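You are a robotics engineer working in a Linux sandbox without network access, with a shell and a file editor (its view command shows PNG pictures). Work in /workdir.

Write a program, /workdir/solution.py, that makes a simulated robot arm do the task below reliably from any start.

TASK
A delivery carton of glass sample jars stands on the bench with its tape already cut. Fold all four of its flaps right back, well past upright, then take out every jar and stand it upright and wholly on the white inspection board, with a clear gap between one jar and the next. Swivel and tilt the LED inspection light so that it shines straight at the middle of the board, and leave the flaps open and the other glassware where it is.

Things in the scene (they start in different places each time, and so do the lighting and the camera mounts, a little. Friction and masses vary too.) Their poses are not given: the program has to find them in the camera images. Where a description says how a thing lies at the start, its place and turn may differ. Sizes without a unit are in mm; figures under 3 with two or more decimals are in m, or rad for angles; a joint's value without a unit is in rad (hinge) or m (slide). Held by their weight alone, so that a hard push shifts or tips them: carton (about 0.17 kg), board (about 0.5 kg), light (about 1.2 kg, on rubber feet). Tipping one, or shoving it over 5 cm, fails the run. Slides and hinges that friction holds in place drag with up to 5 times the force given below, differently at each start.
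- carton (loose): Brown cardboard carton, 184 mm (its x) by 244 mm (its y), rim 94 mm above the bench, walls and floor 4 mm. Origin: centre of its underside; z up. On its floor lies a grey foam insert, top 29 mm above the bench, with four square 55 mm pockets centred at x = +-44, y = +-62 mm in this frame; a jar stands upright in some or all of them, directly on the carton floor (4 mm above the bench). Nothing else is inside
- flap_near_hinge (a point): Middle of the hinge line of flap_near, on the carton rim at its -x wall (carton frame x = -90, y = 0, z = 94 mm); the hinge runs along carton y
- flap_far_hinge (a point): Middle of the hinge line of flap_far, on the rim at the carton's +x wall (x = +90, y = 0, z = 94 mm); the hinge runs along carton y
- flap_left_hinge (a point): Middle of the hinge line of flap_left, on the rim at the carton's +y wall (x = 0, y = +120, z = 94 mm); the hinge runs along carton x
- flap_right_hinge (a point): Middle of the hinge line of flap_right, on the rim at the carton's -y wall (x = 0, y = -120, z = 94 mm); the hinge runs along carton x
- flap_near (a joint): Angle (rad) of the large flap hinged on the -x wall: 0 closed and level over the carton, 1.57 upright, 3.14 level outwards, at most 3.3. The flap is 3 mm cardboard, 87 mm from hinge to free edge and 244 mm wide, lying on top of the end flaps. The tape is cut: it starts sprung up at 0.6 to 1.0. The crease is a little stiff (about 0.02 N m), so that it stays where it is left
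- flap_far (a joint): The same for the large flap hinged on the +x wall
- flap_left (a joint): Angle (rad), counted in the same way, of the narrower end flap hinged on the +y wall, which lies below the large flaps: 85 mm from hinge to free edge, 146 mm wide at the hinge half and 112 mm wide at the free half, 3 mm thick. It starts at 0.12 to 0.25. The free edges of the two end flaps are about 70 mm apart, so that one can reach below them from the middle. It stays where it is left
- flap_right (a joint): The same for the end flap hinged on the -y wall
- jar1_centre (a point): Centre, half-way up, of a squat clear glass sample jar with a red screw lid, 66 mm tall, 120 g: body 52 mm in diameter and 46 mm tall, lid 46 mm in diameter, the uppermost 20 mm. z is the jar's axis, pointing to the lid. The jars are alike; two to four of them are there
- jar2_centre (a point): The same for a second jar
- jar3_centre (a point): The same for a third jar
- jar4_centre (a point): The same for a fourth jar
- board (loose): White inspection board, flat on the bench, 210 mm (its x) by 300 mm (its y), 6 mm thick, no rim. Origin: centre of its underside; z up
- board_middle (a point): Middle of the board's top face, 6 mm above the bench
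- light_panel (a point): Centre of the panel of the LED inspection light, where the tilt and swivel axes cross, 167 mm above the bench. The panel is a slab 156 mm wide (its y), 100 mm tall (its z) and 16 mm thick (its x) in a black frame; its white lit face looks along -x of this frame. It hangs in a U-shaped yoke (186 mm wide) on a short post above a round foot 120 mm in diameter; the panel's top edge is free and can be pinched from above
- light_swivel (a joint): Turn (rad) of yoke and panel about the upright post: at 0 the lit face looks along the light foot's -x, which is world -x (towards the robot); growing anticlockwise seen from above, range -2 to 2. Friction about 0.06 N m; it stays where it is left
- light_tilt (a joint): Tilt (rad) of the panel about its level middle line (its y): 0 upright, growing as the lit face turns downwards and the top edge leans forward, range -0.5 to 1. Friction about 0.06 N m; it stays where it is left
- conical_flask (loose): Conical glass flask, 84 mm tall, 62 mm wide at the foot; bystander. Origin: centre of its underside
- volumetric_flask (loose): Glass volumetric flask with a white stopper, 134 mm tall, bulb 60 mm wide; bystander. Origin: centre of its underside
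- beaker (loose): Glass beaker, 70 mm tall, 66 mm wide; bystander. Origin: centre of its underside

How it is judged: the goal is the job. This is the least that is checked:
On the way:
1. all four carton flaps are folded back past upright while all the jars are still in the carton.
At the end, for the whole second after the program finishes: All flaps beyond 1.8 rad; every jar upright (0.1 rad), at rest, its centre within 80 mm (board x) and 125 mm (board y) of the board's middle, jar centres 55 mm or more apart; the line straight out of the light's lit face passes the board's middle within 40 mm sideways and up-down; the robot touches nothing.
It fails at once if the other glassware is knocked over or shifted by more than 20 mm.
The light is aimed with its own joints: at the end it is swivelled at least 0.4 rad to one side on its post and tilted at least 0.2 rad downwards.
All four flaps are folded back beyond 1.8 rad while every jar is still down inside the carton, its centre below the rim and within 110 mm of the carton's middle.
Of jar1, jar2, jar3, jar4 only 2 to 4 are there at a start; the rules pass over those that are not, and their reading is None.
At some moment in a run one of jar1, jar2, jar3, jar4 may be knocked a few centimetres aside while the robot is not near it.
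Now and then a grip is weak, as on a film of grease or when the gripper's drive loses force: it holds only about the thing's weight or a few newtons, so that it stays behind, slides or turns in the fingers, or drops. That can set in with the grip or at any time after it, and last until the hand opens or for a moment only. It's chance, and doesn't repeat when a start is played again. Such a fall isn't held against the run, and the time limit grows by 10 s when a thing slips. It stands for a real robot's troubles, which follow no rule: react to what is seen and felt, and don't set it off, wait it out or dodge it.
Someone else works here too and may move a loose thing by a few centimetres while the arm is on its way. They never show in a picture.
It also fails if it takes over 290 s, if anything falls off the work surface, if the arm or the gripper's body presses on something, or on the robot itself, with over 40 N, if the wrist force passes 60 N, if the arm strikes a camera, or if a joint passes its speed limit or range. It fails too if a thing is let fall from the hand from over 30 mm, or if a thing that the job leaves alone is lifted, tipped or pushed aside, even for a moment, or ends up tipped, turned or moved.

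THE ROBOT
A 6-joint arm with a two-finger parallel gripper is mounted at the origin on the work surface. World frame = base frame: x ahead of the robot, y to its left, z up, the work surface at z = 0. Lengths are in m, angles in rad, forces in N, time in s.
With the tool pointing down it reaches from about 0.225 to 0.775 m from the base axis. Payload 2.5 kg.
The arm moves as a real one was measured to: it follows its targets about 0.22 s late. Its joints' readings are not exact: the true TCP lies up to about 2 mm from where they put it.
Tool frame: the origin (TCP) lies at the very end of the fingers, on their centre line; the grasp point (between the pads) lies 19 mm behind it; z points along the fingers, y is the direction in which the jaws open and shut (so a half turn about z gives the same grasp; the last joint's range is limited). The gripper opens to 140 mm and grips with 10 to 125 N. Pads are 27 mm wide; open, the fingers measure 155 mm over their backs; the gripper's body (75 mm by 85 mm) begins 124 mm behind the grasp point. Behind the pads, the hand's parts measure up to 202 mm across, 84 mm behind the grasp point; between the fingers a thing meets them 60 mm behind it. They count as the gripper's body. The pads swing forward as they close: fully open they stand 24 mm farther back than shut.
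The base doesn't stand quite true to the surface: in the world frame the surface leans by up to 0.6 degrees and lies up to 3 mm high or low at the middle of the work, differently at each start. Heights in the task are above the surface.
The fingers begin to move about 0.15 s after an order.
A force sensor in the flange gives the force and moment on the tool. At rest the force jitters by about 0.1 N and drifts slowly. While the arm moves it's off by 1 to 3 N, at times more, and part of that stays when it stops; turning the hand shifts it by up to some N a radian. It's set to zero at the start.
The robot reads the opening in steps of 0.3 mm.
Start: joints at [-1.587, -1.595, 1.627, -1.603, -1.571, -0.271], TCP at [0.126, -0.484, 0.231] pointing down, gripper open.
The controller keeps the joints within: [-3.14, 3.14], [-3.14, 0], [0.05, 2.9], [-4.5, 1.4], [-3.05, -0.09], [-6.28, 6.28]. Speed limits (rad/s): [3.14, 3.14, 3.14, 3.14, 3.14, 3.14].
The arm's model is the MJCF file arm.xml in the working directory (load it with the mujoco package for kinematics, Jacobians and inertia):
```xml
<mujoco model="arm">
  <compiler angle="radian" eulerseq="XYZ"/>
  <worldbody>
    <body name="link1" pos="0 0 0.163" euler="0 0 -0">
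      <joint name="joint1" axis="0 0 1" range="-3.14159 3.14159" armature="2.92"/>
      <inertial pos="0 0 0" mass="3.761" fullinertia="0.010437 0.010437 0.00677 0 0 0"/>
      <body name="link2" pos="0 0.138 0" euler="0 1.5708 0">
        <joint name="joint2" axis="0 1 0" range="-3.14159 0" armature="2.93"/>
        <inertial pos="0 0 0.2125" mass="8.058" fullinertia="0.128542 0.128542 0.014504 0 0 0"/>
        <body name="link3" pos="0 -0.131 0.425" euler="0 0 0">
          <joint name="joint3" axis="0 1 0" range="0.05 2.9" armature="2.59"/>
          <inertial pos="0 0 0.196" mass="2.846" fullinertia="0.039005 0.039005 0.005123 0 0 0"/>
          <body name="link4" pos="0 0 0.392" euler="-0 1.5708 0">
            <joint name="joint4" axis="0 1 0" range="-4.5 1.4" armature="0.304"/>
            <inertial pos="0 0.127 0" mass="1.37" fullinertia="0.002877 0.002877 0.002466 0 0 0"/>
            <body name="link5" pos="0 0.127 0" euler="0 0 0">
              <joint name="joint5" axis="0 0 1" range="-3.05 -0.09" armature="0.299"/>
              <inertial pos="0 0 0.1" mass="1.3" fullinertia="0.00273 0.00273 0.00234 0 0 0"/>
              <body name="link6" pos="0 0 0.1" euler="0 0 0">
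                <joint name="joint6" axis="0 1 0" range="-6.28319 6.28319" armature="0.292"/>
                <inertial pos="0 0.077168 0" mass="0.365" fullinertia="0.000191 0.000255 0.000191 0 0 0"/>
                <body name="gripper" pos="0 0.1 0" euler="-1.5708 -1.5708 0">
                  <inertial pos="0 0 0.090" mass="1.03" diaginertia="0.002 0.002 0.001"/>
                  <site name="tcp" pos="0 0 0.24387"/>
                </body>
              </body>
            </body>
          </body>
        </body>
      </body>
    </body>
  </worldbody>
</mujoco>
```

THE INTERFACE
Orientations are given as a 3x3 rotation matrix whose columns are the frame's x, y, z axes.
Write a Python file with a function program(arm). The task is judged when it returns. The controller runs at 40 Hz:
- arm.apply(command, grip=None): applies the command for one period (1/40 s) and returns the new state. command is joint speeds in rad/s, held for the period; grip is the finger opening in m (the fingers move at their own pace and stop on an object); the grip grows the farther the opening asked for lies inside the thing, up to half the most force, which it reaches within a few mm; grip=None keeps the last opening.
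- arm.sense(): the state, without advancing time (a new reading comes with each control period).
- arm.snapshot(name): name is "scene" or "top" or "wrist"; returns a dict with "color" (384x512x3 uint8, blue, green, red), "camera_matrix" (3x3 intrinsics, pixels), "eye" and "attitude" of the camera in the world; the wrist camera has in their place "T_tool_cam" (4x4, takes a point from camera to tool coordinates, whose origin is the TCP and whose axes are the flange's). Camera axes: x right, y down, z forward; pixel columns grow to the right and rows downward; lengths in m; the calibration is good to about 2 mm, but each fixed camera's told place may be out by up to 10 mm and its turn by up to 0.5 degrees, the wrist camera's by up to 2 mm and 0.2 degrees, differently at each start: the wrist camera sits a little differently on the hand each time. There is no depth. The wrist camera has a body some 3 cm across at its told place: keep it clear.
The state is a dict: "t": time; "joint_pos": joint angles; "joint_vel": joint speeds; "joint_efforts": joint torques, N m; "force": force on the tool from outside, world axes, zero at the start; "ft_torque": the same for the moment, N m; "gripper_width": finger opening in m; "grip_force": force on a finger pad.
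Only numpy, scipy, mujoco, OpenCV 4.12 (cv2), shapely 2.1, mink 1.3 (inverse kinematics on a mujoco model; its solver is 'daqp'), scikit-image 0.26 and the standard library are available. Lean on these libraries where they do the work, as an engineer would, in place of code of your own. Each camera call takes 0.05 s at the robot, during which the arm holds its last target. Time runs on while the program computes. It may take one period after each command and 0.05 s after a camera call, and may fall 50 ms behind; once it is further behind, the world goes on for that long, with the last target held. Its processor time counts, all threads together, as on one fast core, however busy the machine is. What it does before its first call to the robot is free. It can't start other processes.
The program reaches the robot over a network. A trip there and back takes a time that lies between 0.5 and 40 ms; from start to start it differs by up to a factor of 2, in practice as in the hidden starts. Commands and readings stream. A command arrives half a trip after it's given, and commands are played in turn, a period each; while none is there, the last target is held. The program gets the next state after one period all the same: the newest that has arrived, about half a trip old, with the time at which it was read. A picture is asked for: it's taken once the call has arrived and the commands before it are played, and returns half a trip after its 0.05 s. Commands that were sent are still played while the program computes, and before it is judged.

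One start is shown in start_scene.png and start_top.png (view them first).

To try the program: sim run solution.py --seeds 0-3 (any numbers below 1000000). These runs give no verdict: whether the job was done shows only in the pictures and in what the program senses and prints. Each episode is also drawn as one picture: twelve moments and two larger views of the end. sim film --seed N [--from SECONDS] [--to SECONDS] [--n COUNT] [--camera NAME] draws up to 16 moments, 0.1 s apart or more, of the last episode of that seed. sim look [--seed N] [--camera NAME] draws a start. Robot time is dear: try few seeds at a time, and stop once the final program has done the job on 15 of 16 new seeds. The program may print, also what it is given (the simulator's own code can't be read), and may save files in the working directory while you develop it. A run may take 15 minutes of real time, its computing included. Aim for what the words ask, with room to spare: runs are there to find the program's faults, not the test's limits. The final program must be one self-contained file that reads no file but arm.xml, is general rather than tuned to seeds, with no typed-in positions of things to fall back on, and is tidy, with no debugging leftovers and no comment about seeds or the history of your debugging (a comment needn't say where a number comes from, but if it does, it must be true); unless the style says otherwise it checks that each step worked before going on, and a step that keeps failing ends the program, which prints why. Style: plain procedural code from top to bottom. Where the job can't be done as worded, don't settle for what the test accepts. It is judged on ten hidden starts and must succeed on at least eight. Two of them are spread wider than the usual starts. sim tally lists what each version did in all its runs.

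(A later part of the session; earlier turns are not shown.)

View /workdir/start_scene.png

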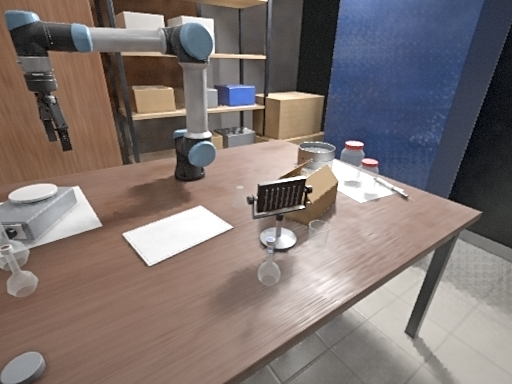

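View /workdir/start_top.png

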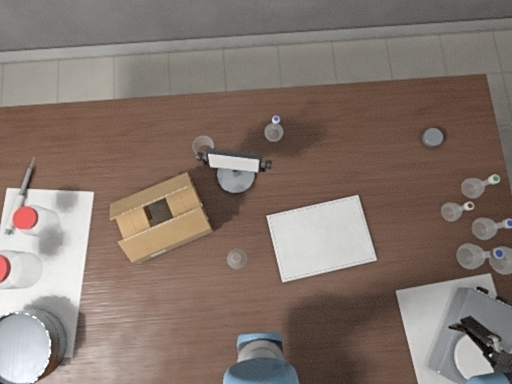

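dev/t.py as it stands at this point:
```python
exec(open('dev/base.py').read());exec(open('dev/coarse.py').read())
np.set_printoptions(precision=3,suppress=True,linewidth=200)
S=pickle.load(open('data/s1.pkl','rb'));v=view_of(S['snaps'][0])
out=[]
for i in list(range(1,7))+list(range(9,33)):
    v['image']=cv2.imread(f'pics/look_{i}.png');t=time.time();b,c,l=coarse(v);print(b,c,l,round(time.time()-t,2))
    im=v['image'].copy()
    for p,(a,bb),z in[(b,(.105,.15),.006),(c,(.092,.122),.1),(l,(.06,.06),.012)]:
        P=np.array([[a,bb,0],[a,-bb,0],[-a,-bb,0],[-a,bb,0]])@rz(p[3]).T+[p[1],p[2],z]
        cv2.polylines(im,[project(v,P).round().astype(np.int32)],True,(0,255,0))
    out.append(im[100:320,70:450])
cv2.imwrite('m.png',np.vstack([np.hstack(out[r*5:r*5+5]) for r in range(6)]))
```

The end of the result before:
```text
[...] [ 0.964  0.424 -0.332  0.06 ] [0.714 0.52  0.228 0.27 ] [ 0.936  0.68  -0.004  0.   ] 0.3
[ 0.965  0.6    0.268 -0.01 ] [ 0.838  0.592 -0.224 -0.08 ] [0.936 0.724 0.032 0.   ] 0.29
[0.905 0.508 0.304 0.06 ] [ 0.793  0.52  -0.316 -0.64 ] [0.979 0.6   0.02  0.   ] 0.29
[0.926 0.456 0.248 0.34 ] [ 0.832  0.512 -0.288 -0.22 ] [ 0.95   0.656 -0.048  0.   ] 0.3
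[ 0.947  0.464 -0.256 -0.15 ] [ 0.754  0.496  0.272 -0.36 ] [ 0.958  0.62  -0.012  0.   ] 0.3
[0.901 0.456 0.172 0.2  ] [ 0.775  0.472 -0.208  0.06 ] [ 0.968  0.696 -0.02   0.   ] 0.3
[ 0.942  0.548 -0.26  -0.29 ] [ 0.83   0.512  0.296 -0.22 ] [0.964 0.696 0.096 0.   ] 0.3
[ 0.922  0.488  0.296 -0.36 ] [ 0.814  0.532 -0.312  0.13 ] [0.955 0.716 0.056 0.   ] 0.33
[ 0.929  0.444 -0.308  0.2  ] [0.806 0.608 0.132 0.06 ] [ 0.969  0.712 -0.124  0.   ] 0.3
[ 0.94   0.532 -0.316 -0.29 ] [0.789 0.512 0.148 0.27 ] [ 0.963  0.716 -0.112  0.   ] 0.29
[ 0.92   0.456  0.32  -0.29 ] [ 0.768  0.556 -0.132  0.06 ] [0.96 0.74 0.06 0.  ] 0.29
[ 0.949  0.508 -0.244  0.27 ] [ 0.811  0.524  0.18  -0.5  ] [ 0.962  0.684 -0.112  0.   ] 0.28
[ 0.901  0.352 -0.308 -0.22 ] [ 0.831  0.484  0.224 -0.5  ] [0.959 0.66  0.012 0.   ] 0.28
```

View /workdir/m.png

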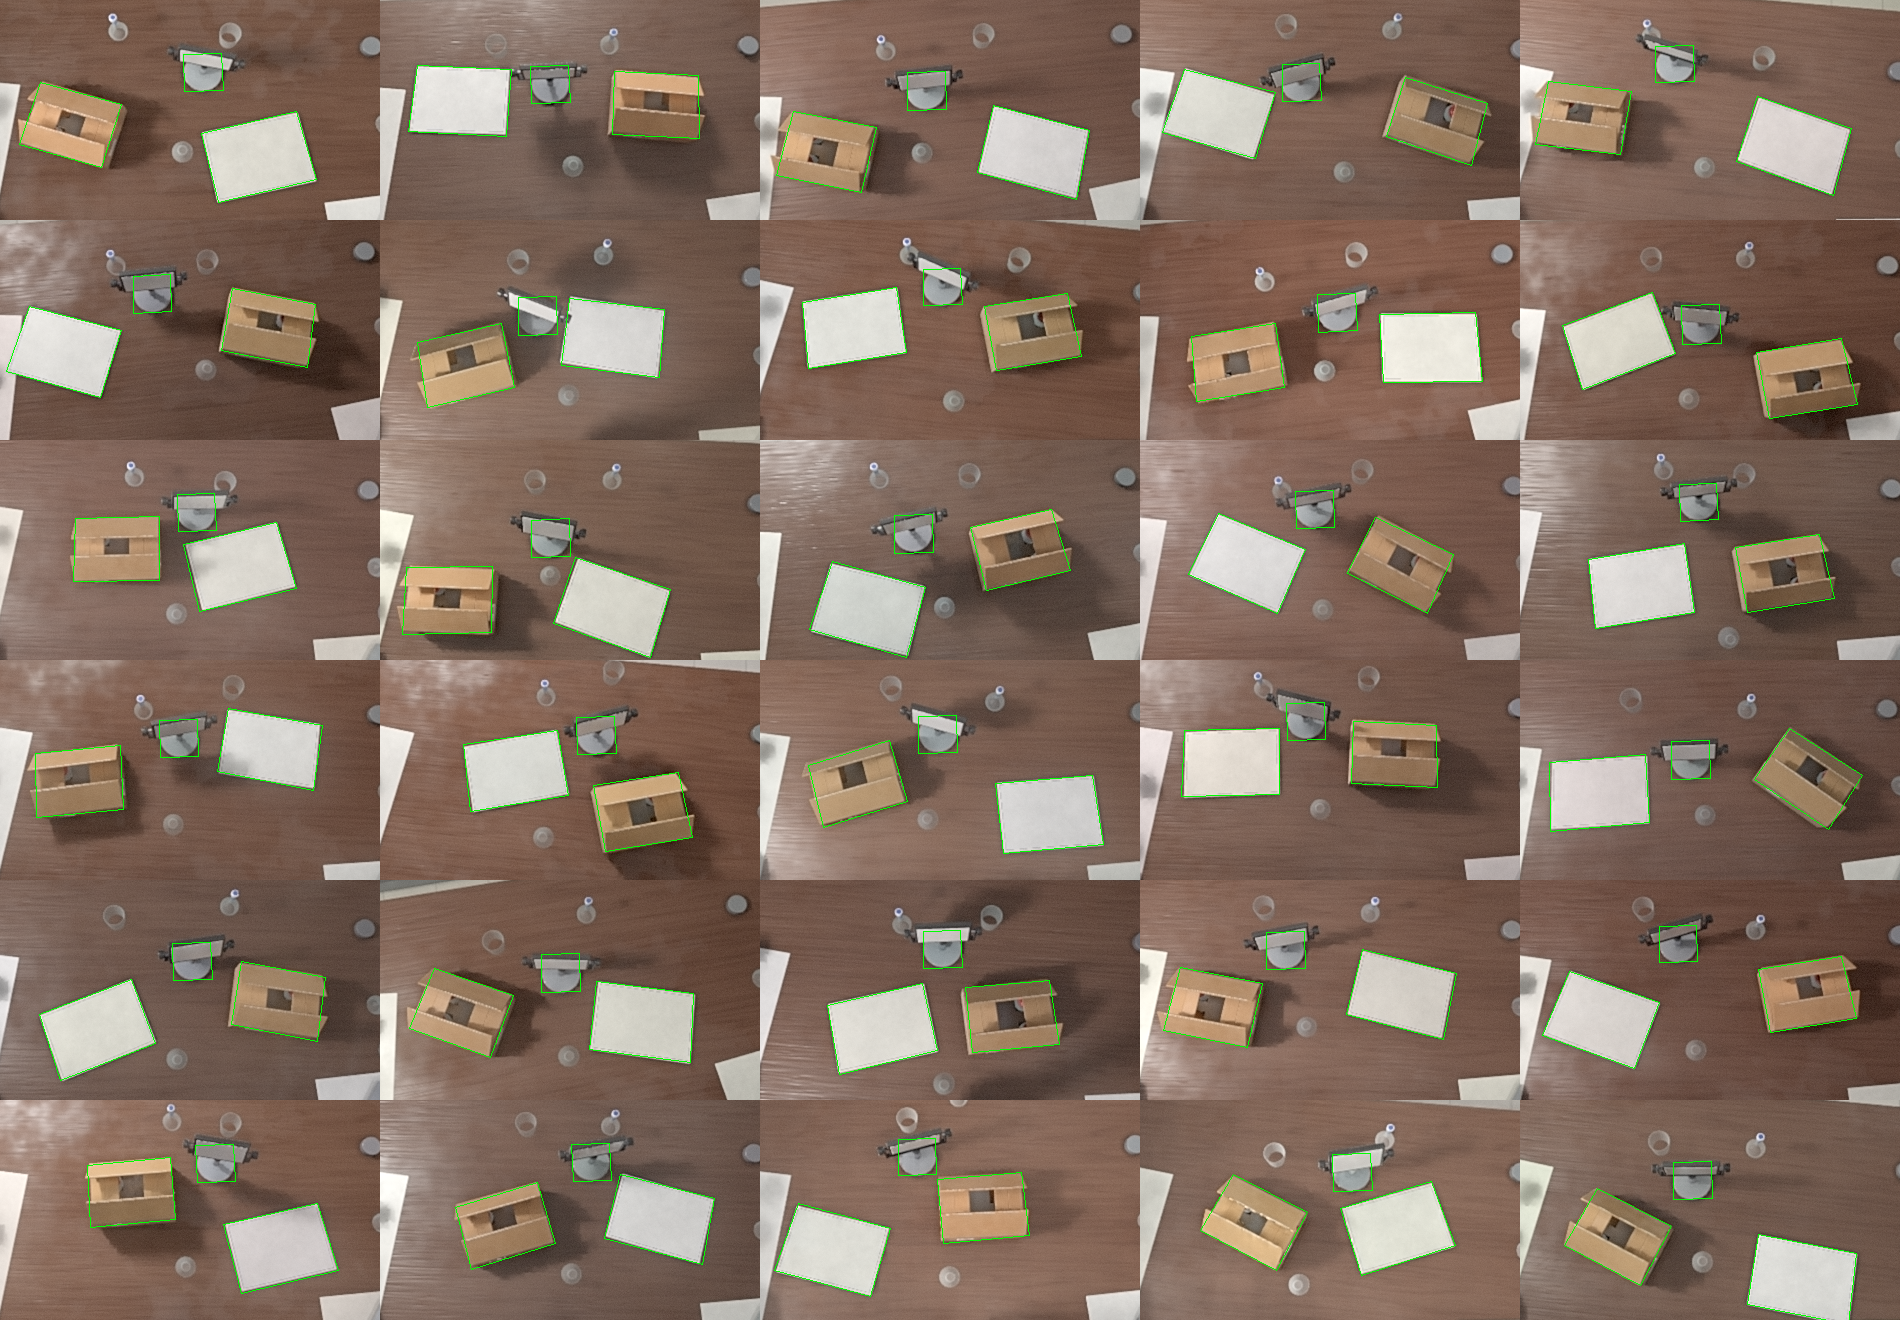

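```bash
cd /workdir; cat dev/base.py dev/coarse.py > dev/s2.py; cat >> dev/s2.py <<'EOF'
def lookpose(target,dist,lean,side=0,yaw=0):
    Tc=S['Tc']
    R=rz(yaw)@Rotation.from_euler('xy',[side,-lean]).as_matrix()@down(0)
    d=R@Tc[:3,:3]@np.array([0,-0.14,1.]); d/=np.linalg.norm(d)
    return pose(np.array(target)-dist*d-R@Tc[:3,3],R)
def program(arm):
    np.set_printoptions(precision=4,suppress=True)
    st=arm.sense(); S['q']=np.array(st['joint_pos'])
    b,c,l=coarse(view_of(snap(arm,'top'))); snap(arm,'scene'); S['Tc']=snap(arm,'wrist')['T_tool_cam']; print(b,c,l); S['coarse']=(b,c,l)
    T=fk(S['q']); T[2,3]=0.30; go(arm,T)
    go(arm,pose([0.35,-0.3,0.33],down(0)),v=0.6)
    P=[lookpose([b[1],b[2],0],0.52,0.1),
       lookpose([l[1],l[2],0.13],0.42,0.2),lookpose([l[1],l[2],0.13],0.42,0.75),
       lookpose([c[1],c[2],0.1],0.42,0.1,0,c[3]),lookpose([c[1],c[2],0.1],0.44,0.55,0.3*np.sign(c[2]),c[3])]
    for T in P:
        print(T[:3,3]); go(arm,T,v=0.5); wait(arm,0.6); snap(arm,'wrist')
    S.pop('log'); pickle.dump(S,open('data/s2_%d_%d.pkl'%(c[1]*1000,c[2]*1000),'wb'))
EOF
time sim run dev/s2.py --seeds 0-3; ls data
```

```text
seed 0: ran (11.26 s, 0.28 s of it while the program computed)
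  peaks (forces smoothed over 0.04 s; joint_speed as a share of its limit): {'wrist_N': 1.9, 'joint_speed': 0.55}
  printed:
    [ 0.9281  0.42   -0.24    0.2   ] [ 0.7072  0.52    0.304  -0.29  ] [ 0.9807  0.684  -0.084   0.    ]
    [ 0.3604 -0.244   0.2901]
    [ 0.6069 -0.088   0.3134]
    [ 0.5224 -0.088   0.246 ]
    [0.4629 0.3168 0.2901]
    [0.368  0.2791 0.2545]
seed 1: ran (12.47 s, 0.28 s of it while the program computed)
  peaks (forces smoothed over 0.04 s; joint_speed as a share of its limit): {'wrist_N': 2.0, 'joint_speed': 0.53}
  printed:
    [ 0.9341  0.604   0.324  -0.08  ] [ 0.7962  0.54   -0.268  -0.15  ] [0.9641 0.636  0.04   0.    ]
    [0.5444 0.32   0.2901]
    [0.5589 0.036  0.3134]
    [0.4744 0.036  0.246 ]
    [ 0.4816 -0.2633  0.2901]
    [ 0.4107 -0.1881  0.2565]
seed 2: ran (11.25 s, 0.28 s of it while the program computed)
  peaks (forces smoothed over 0.04 s; joint_speed as a share of its limit): {'wrist_N': 1.92, 'joint_speed': 0.53}
  printed:
    [ 0.9741  0.412  -0.28   -0.36  ] [ 0.8198  0.468   0.332  -0.29  ] [0.9522 0.632  0.032  0.    ]
    [ 0.3524 -0.284   0.2901]
    [0.5549 0.028  0.3134]
    [0.4704 0.028  0.246 ]
    [0.4109 0.3448 0.2901]
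    [0.316  0.3071 0.2545]
seed 3: ran (12.68 s, 0.33 s of it while the program computed)
  peaks (forces smoothed over 0.04 s; joint_speed as a share of its limit): {'wrist_N': 1.92, 'joint_speed': 0.52}
  printed:
    [ 0.8502  0.524   0.332  -0.29  ] [ 0.7495  0.504  -0.324  -0.29  ] [0.8812 0.624  0.076  0.    ]
    [0.4644 0.328  0.2901]
    [0.5469 0.072  0.3134]
    [0.4624 0.072  0.246 ]
    [ 0.4469 -0.3112  0.2901]
    [ 0.3871 -0.2268  0.2565]
seed 0 drawn, picture: /workdir/pics/film_5_0.png
seed 1 drawn, picture: /workdir/pics/film_5_1.png
seed 2 drawn, picture: /workdir/pics/film_5_2.png
seed 3 drawn, picture: /workdir/pics/film_5_3.png
4 run
s1.pkl
s2_468_332.pkl
s2_504_-324.pkl
s2_520_304.pkl
s2_540_-268.pkl

real	0m20.535s
user	0m0.029s
sys	0m0.011s
```

```bash
cd /workdir; python -c "
import pickle,cv2,numpy as np,glob
rows=[]
for f in sorted(glob.glob('data/s2*')):
  S=pickle.load(open(f,'rb'));rows.append(np.hstack([s['color'] for s in S['snaps'][4:]]));print(S['Tc'].round(4))
cv2.imwrite('m.png',np.vstack(rows))
"
```

View /workdir/m.png

```text
[[-7.000e-04 -9.742e-01 -2.256e-01  7.620e-02]
 [ 1.000e+00 -9.000e-04  7.000e-04 -4.400e-03]
 [-9.000e-04 -2.256e-01  9.742e-01 -2.233e-01]
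 [ 0.000e+00  0.000e+00  0.000e+00  1.000e+00]]
[[-7.000e-04 -9.742e-01 -2.256e-01  7.620e-02]
 [ 1.000e+00 -9.000e-04  7.000e-04 -4.400e-03]
 [-9.000e-04 -2.256e-01  9.742e-01 -2.233e-01]
 [ 0.000e+00  0.000e+00  0.000e+00  1.000e+00]]
[[-7.000e-04 -9.742e-01 -2.256e-01  7.620e-02]
 [ 1.000e+00 -9.000e-04  7.000e-04 -4.400e-03]
 [-9.000e-04 -2.256e-01  9.742e-01 -2.233e-01]
 [ 0.000e+00  0.000e+00  0.000e+00  1.000e+00]]
[[-7.000e-04 -9.742e-01 -2.256e-01  7.620e-02]
 [ 1.000e+00 -9.000e-04  7.000e-04 -4.400e-03]
 [-9.000e-04 -2.256e-01  9.742e-01 -2.233e-01]
 [ 0.000e+00  0.000e+00  0.000e+00  1.000e+00]]
```

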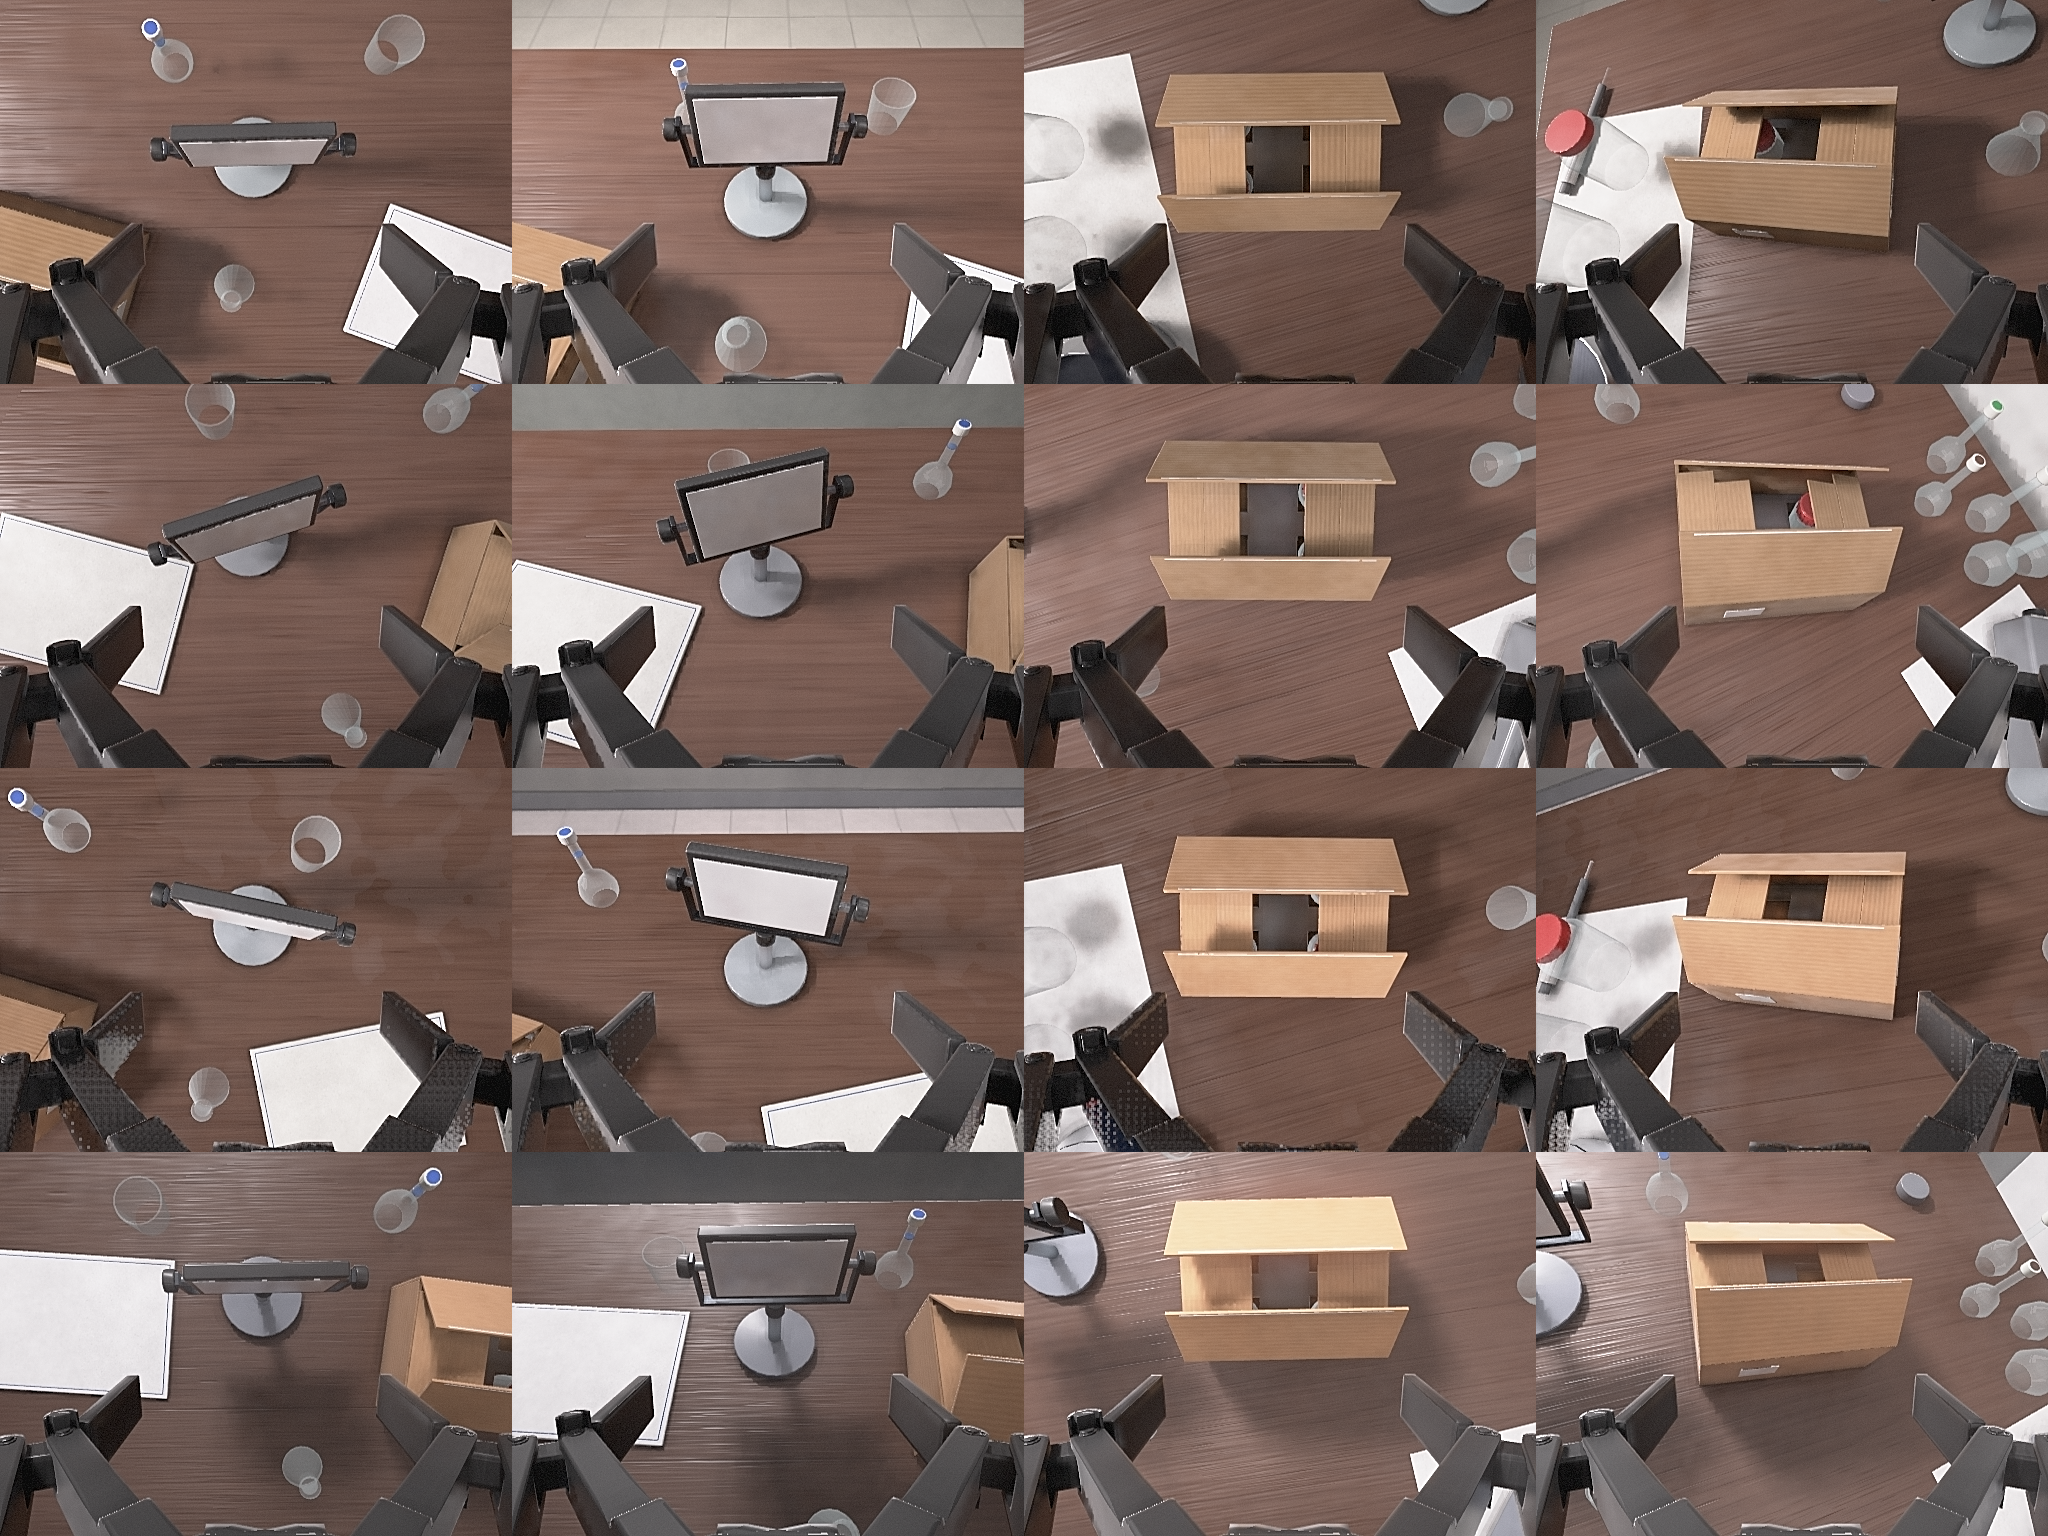

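```bash
cd /workdir; cat > dev/t.py <<'EOF'
import pickle,cv2,numpy as np,glob
rows=[];z=[]
for f in sorted(glob.glob('data/s2*')):
  S=pickle.load(open(f,'rb'));r=[]
  for s in S['snaps'][6:]:
    im=s['color'];hsv=cv2.cvtColor(cv2.GaussianBlur(im,(0,0),0.7).astype(np.float32)/255,cv2.COLOR_BGR2HSV)
    h0=np.median(hsv[...,0][hsv[...,1]>.2]);print(h0)
    r+= [np.clip((hsv[...,0]-10)*8,0,255).astype(np.uint8),np.clip(hsv[...,1]*400,0,255).astype(np.uint8)]
  rows.append(np.hstack(r))
  z.append(cv2.resize(S['snaps'][5]['color'][50:250,135:375],None,fx=4,fy=4,interpolation=cv2.INTER_CUBIC))
cv2.imwrite('m.png',np.vstack(rows));cv2.imwrite('m1.png',np.vstack([np.hstack(z[:2]),np.hstack(z[2:])]))
EOF
python dev/t.py
```

View /workdir/m.png

View /workdir/m1.png

```text
15.8823395
15.428558
14.545441
14.999989
16.923063
16.923063
14.482743
14.634132
```

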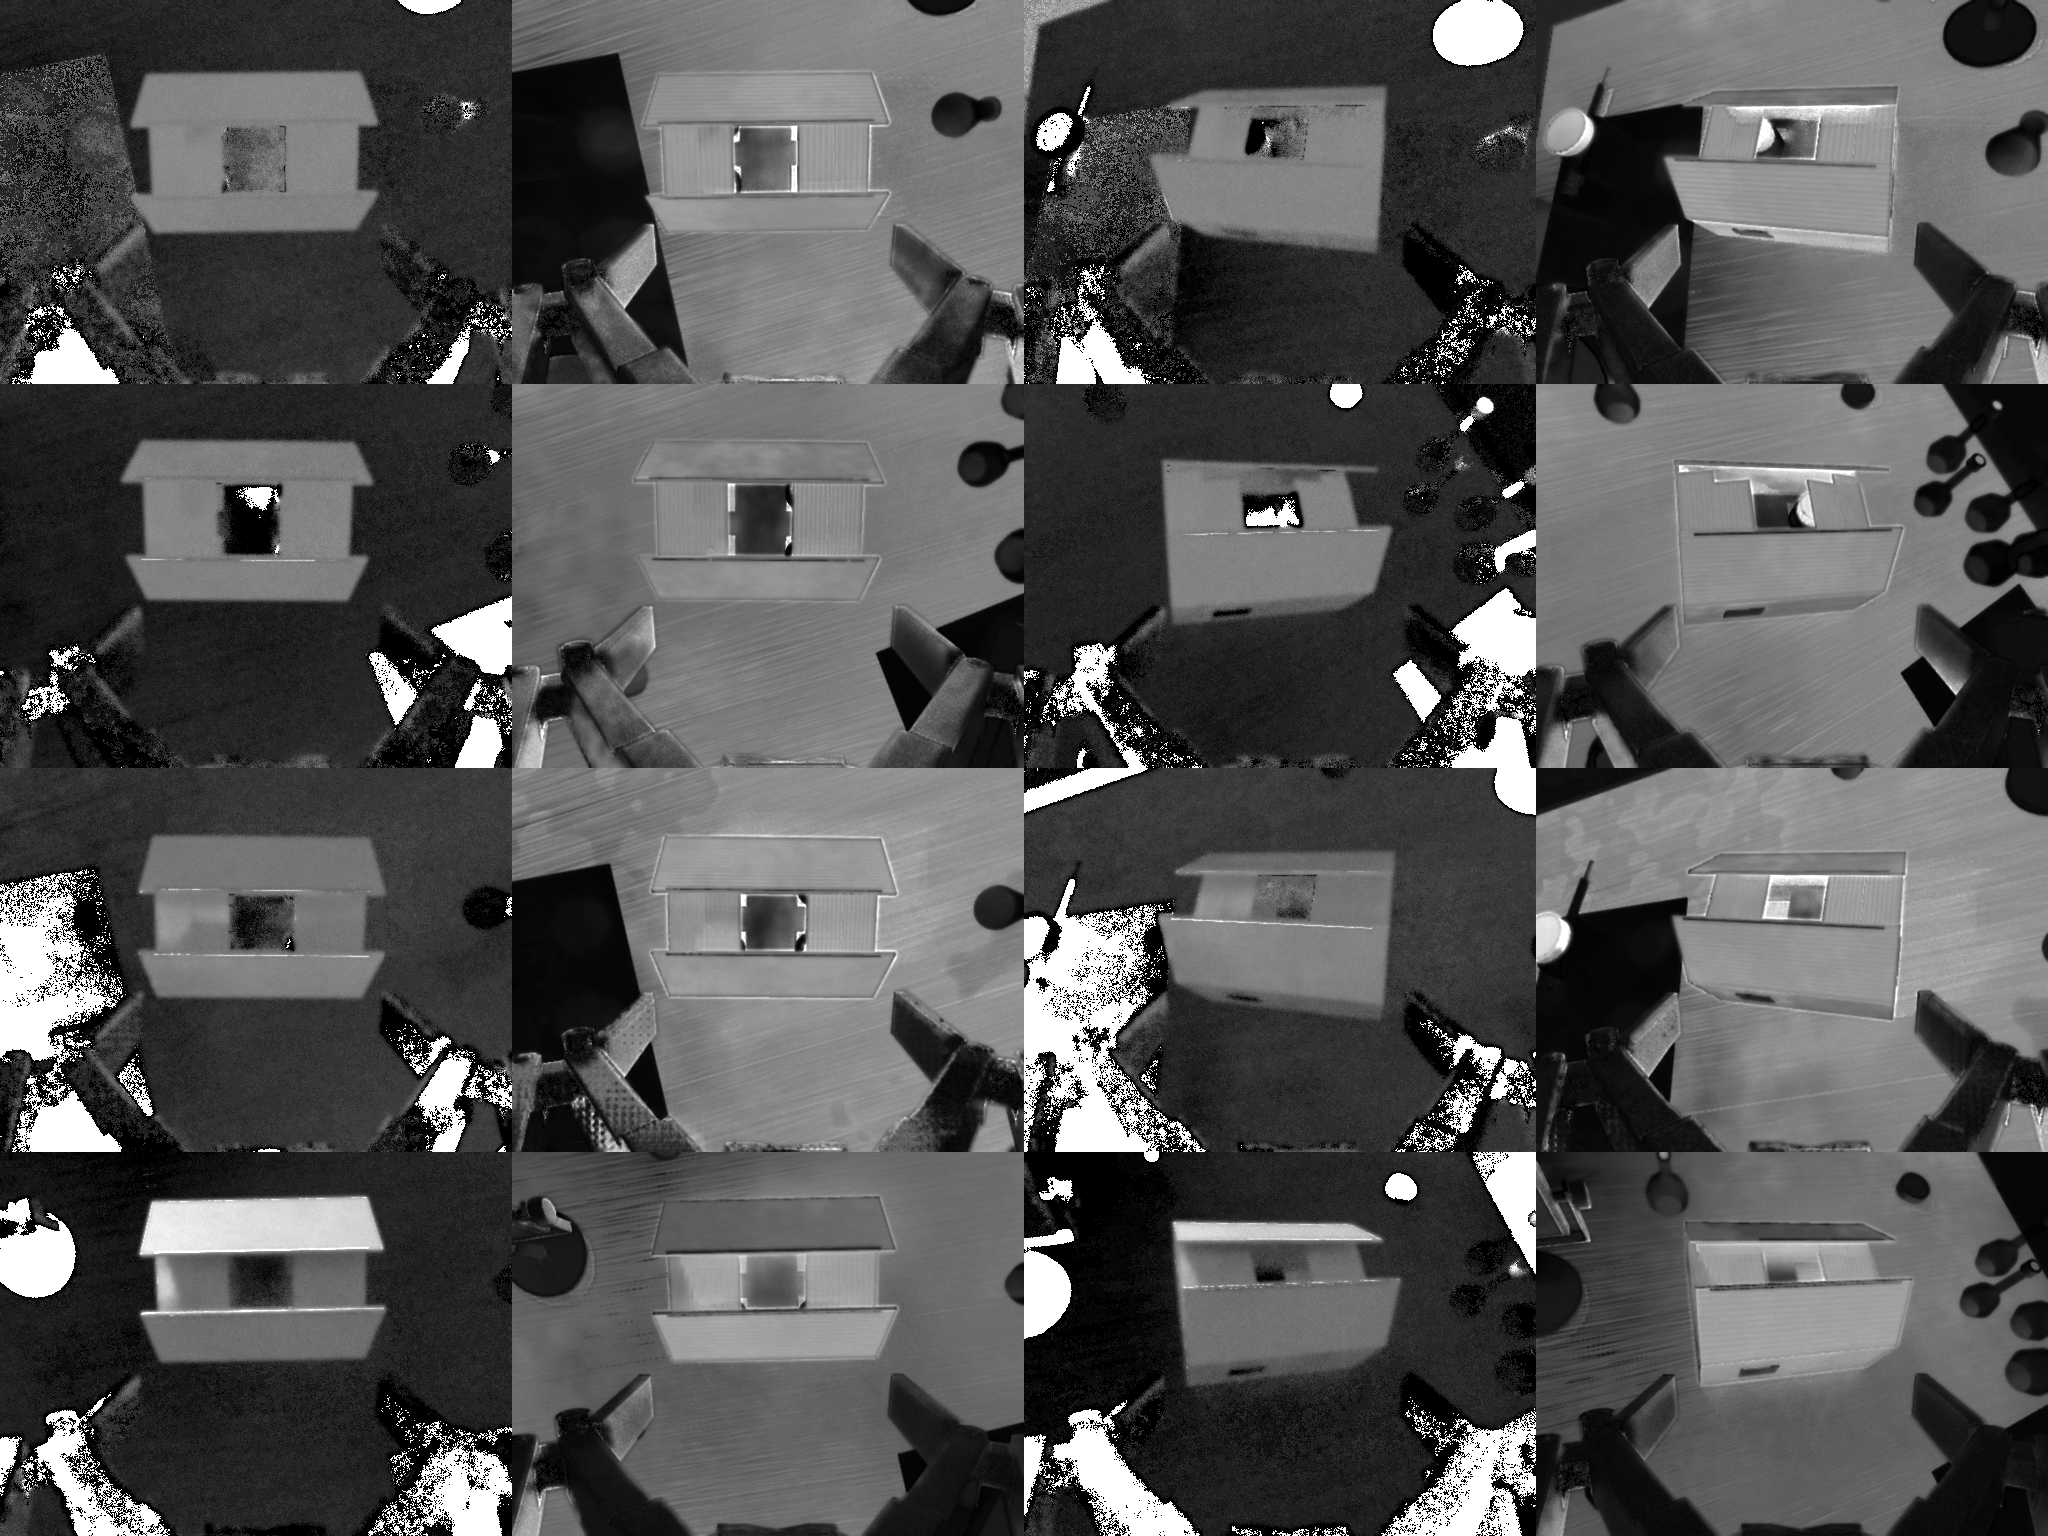

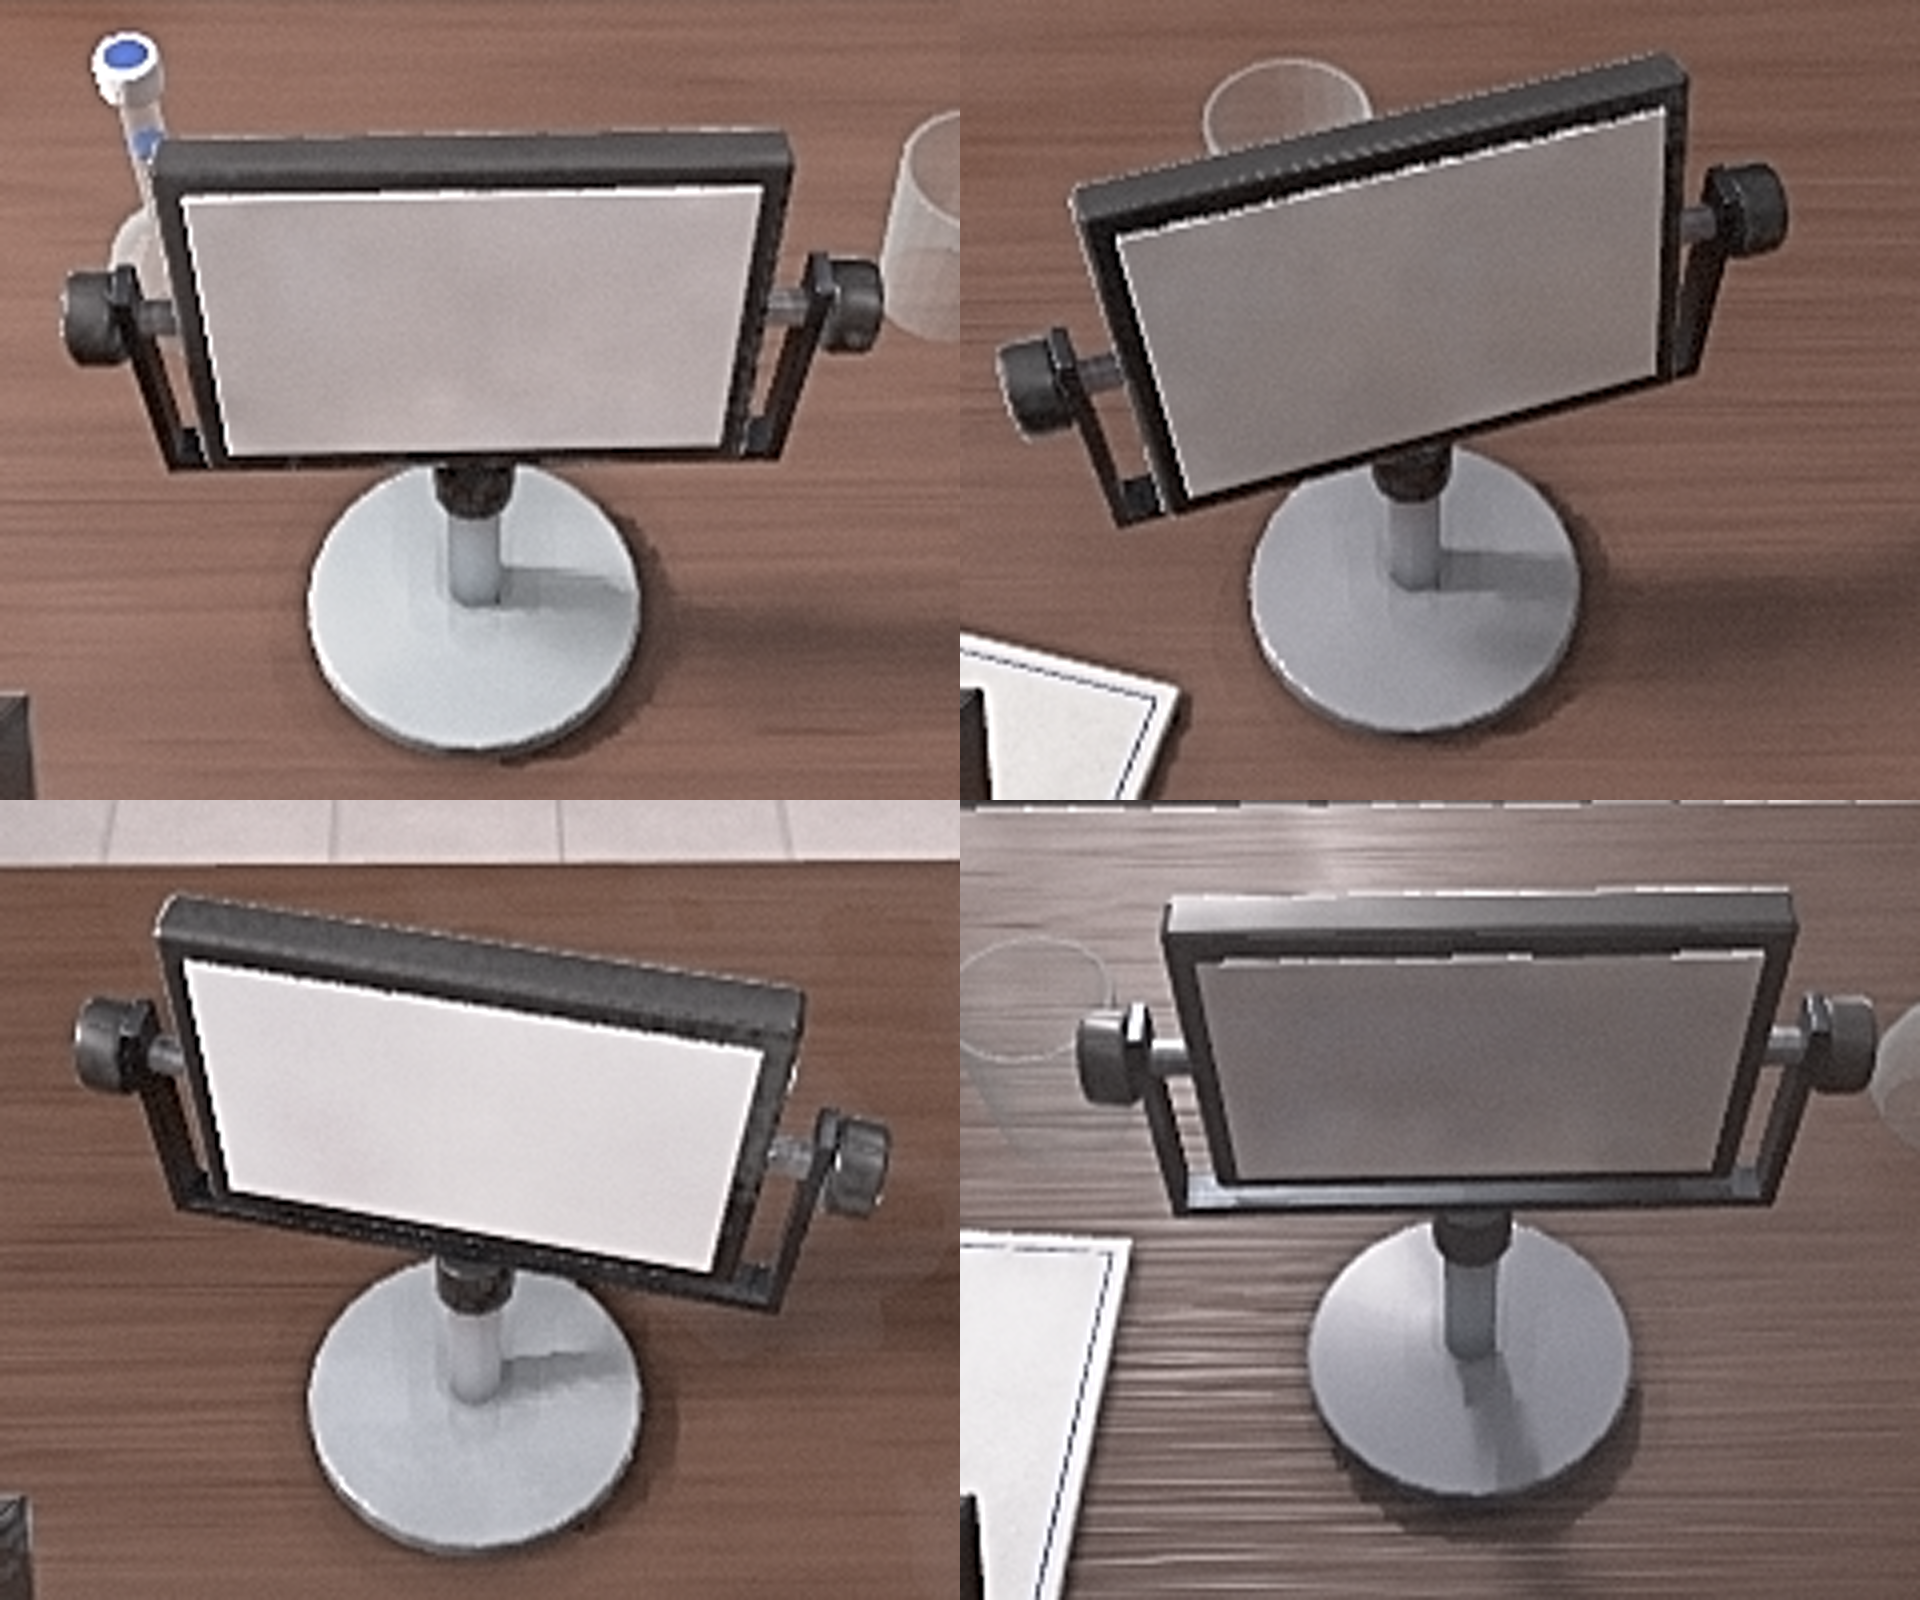

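```bash
cd /workdir; mkdir -p data/looks; for i in 1 2 3 4 5 6; do cp pics/look_$i.png data/looks/$((i-1)).png; done; for i in $(seq 9 32); do cp pics/look_$i.png data/looks/$((i-3)).png; done
time for s in $(seq 30 129); do f=$(sim look --seed $s --camera top | awk '{print $2}'); mv $f data/looks/$s.png; done
cat > dev/t.py <<'EOF'
exec(open('dev/base.py').read());exec(open('dev/coarse.py').read())
np.set_printoptions(precision=3,suppress=True,linewidth=200)
S=pickle.load(open('data/s1.pkl','rb'));v=view_of(S['snaps'][0])
R=[]
for i in range(130):
    v['image']=cv2.imread(f'data/looks/{i}.png');b,c,l=coarse(v)
    rel=rz(-c[3])[:2,:2]@(l[1:3]-c[1:3]); a=abs(rel)
    d1=np.hypot(max(a[0]-.177,0),max(a[1]-.122,0)); d2=np.hypot(max(a[0]-.065,0),max(a[1]-.205,0))
    db=b[1:3]-l[1:3]
    R.append([i,*b,*c,*l[:3],*rel,d1,d2,np.arctan2(-db[1],-db[0]),np.hypot(*db)])
R=np.array(R);print(R.min(0));print(R.max(0));np.save('data/R.npy',R)
for r in R[np.argsort(np.minimum(R[:,14],R[:,15]))][:25]: print(r[[0,6,7,8,10,11,12,13,14,15,16,17]])
print(R[np.argsort(R[:,1])][:4,:5],R[np.argsort(R[:,5])][:4,[0,5,6,7,8]],R[np.argsort(R[:,9])][:4,[0,9,10,11]],R[np.argsort(-R[:,10])][:6,[0,9,10,11]],sep='\n')
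EOF
python dev/t.py
```

```text
[ 0.     0.643  0.348 -0.404 -0.5    0.562  0.364 -0.372 -0.64   0.813  0.584 -0.152 -0.136 -0.464  0.03   0.032 -1.59   0.201]
[129.      0.982   0.66    0.364   0.48    0.926   0.612   0.356   0.62    0.993   0.744   0.136   0.33    0.426   0.342   0.269   1.571   0.475]
[57.     0.568  0.152 -0.5    0.676 -0.068  0.2   -0.141  0.03   0.135  1.028  0.271]
[107.      0.54    0.244   0.48    0.724   0.092   0.093  -0.22    0.098   0.032   1.23    0.335]
[47.     0.488  0.196 -0.43   0.664  0.048  0.222 -0.061  0.045  0.157  1.41   0.324]
[ 6.     0.46   0.26   0.2    0.612  0.06   0.109 -0.226  0.104  0.049  1.27   0.243]
[48.     0.612  0.1   -0.57   0.708 -0.152  0.217 -0.16   0.055  0.152  0.276  0.279]
[23.     0.512  0.296 -0.22   0.696  0.096  0.223 -0.155  0.057  0.158  1.177  0.386]
[56.     0.584  0.192 -0.36   0.68  -0.036  0.17  -0.18   0.058  0.105  1.395  0.252]
[64.     0.532 -0.216  0.27   0.692  0.004  0.213  0.169  0.059  0.148 -0.903  0.336]
[34.     0.456  0.2   -0.08   0.684  0.076  0.237 -0.105  0.06   0.172  1.395  0.321]
[111.      0.536   0.248  -0.08    0.624  -0.008   0.108  -0.248   0.126   0.061   1.278   0.388]
[27.     0.556 -0.132  0.06   0.74   0.06   0.195  0.181  0.061  0.13  -0.741  0.385]
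[25.     0.608  0.132  0.06   0.712 -0.124  0.088 -0.262  0.14   0.061  0.602  0.325]
[49.     0.56   0.204 -0.15   0.64  -0.052  0.117 -0.241  0.119  0.064  1.096  0.315]
[71.     0.516  0.284 -0.01   0.636  0.048  0.122 -0.235  0.113  0.065  1.207  0.304]
[20.     0.512 -0.288 -0.22   0.656 -0.048  0.088  0.266  0.144  0.065 -0.977  0.357]
[127.      0.504   0.148  -0.22    0.692  -0.06    0.229  -0.162   0.065   0.164   0.561   0.331]
[17.     0.52   0.228  0.27   0.68  -0.004  0.092 -0.266  0.144  0.067  0.908  0.416]
[113.      0.504   0.22    0.06    0.648   0.008   0.131  -0.22    0.098   0.068   0.902   0.413]
[10.     0.56   0.172 -0.01   0.684 -0.064  0.126 -0.235  0.113  0.068  0.625  0.212]
[67.     0.424 -0.288 -0.5    0.652 -0.128  0.123  0.25   0.128  0.074 -1.451  0.403]
[84.     0.58   0.28   0.06   0.724  0.044  0.13  -0.244  0.122  0.076  0.952  0.462]
[18.     0.592 -0.224 -0.08   0.724  0.032  0.111  0.266  0.144  0.076 -1.087  0.267]
[22.     0.472 -0.208  0.06   0.696 -0.02   0.235  0.174  0.078  0.17  -0.675  0.307]
[29.     0.484  0.224 -0.5    0.66   0.012  0.256 -0.102  0.079  0.191  0.805  0.444]
[16.     0.428 -0.236  0.13   0.672 -0.124  0.256  0.079  0.079  0.191 -1.198  0.275]
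[[82.     0.643  0.616  0.328 -0.22 ]
 [ 5.     0.724  0.512  0.348 -0.29 ]
 [98.     0.736  0.5    0.356 -0.36 ]
 [94.     0.752  0.568  0.356  0.27 ]]
[[58.     0.562  0.364 -0.32  -0.43 ]
 [54.     0.672  0.524 -0.288 -0.01 ]
 [97.     0.681  0.488  0.292  0.34 ]
 [ 0.     0.707  0.52   0.304 -0.29 ]]
[[ 78.      0.813   0.676  -0.064]
 [102.      0.834   0.6    -0.024]
 [  9.      0.862   0.584  -0.012]
 [123.      0.865   0.716  -0.072]]
[[82.     0.952  0.744  0.072]
 [27.     0.96   0.74   0.06 ]
 [60.     0.957  0.74  -0.044]
 [46.     0.992  0.74  -0.088]
 [91.     0.971  0.74  -0.036]
 [55.     0.974  0.732  0.092]]

real	4m56.126s
user	0m4.555s
sys	0m1.364s
```

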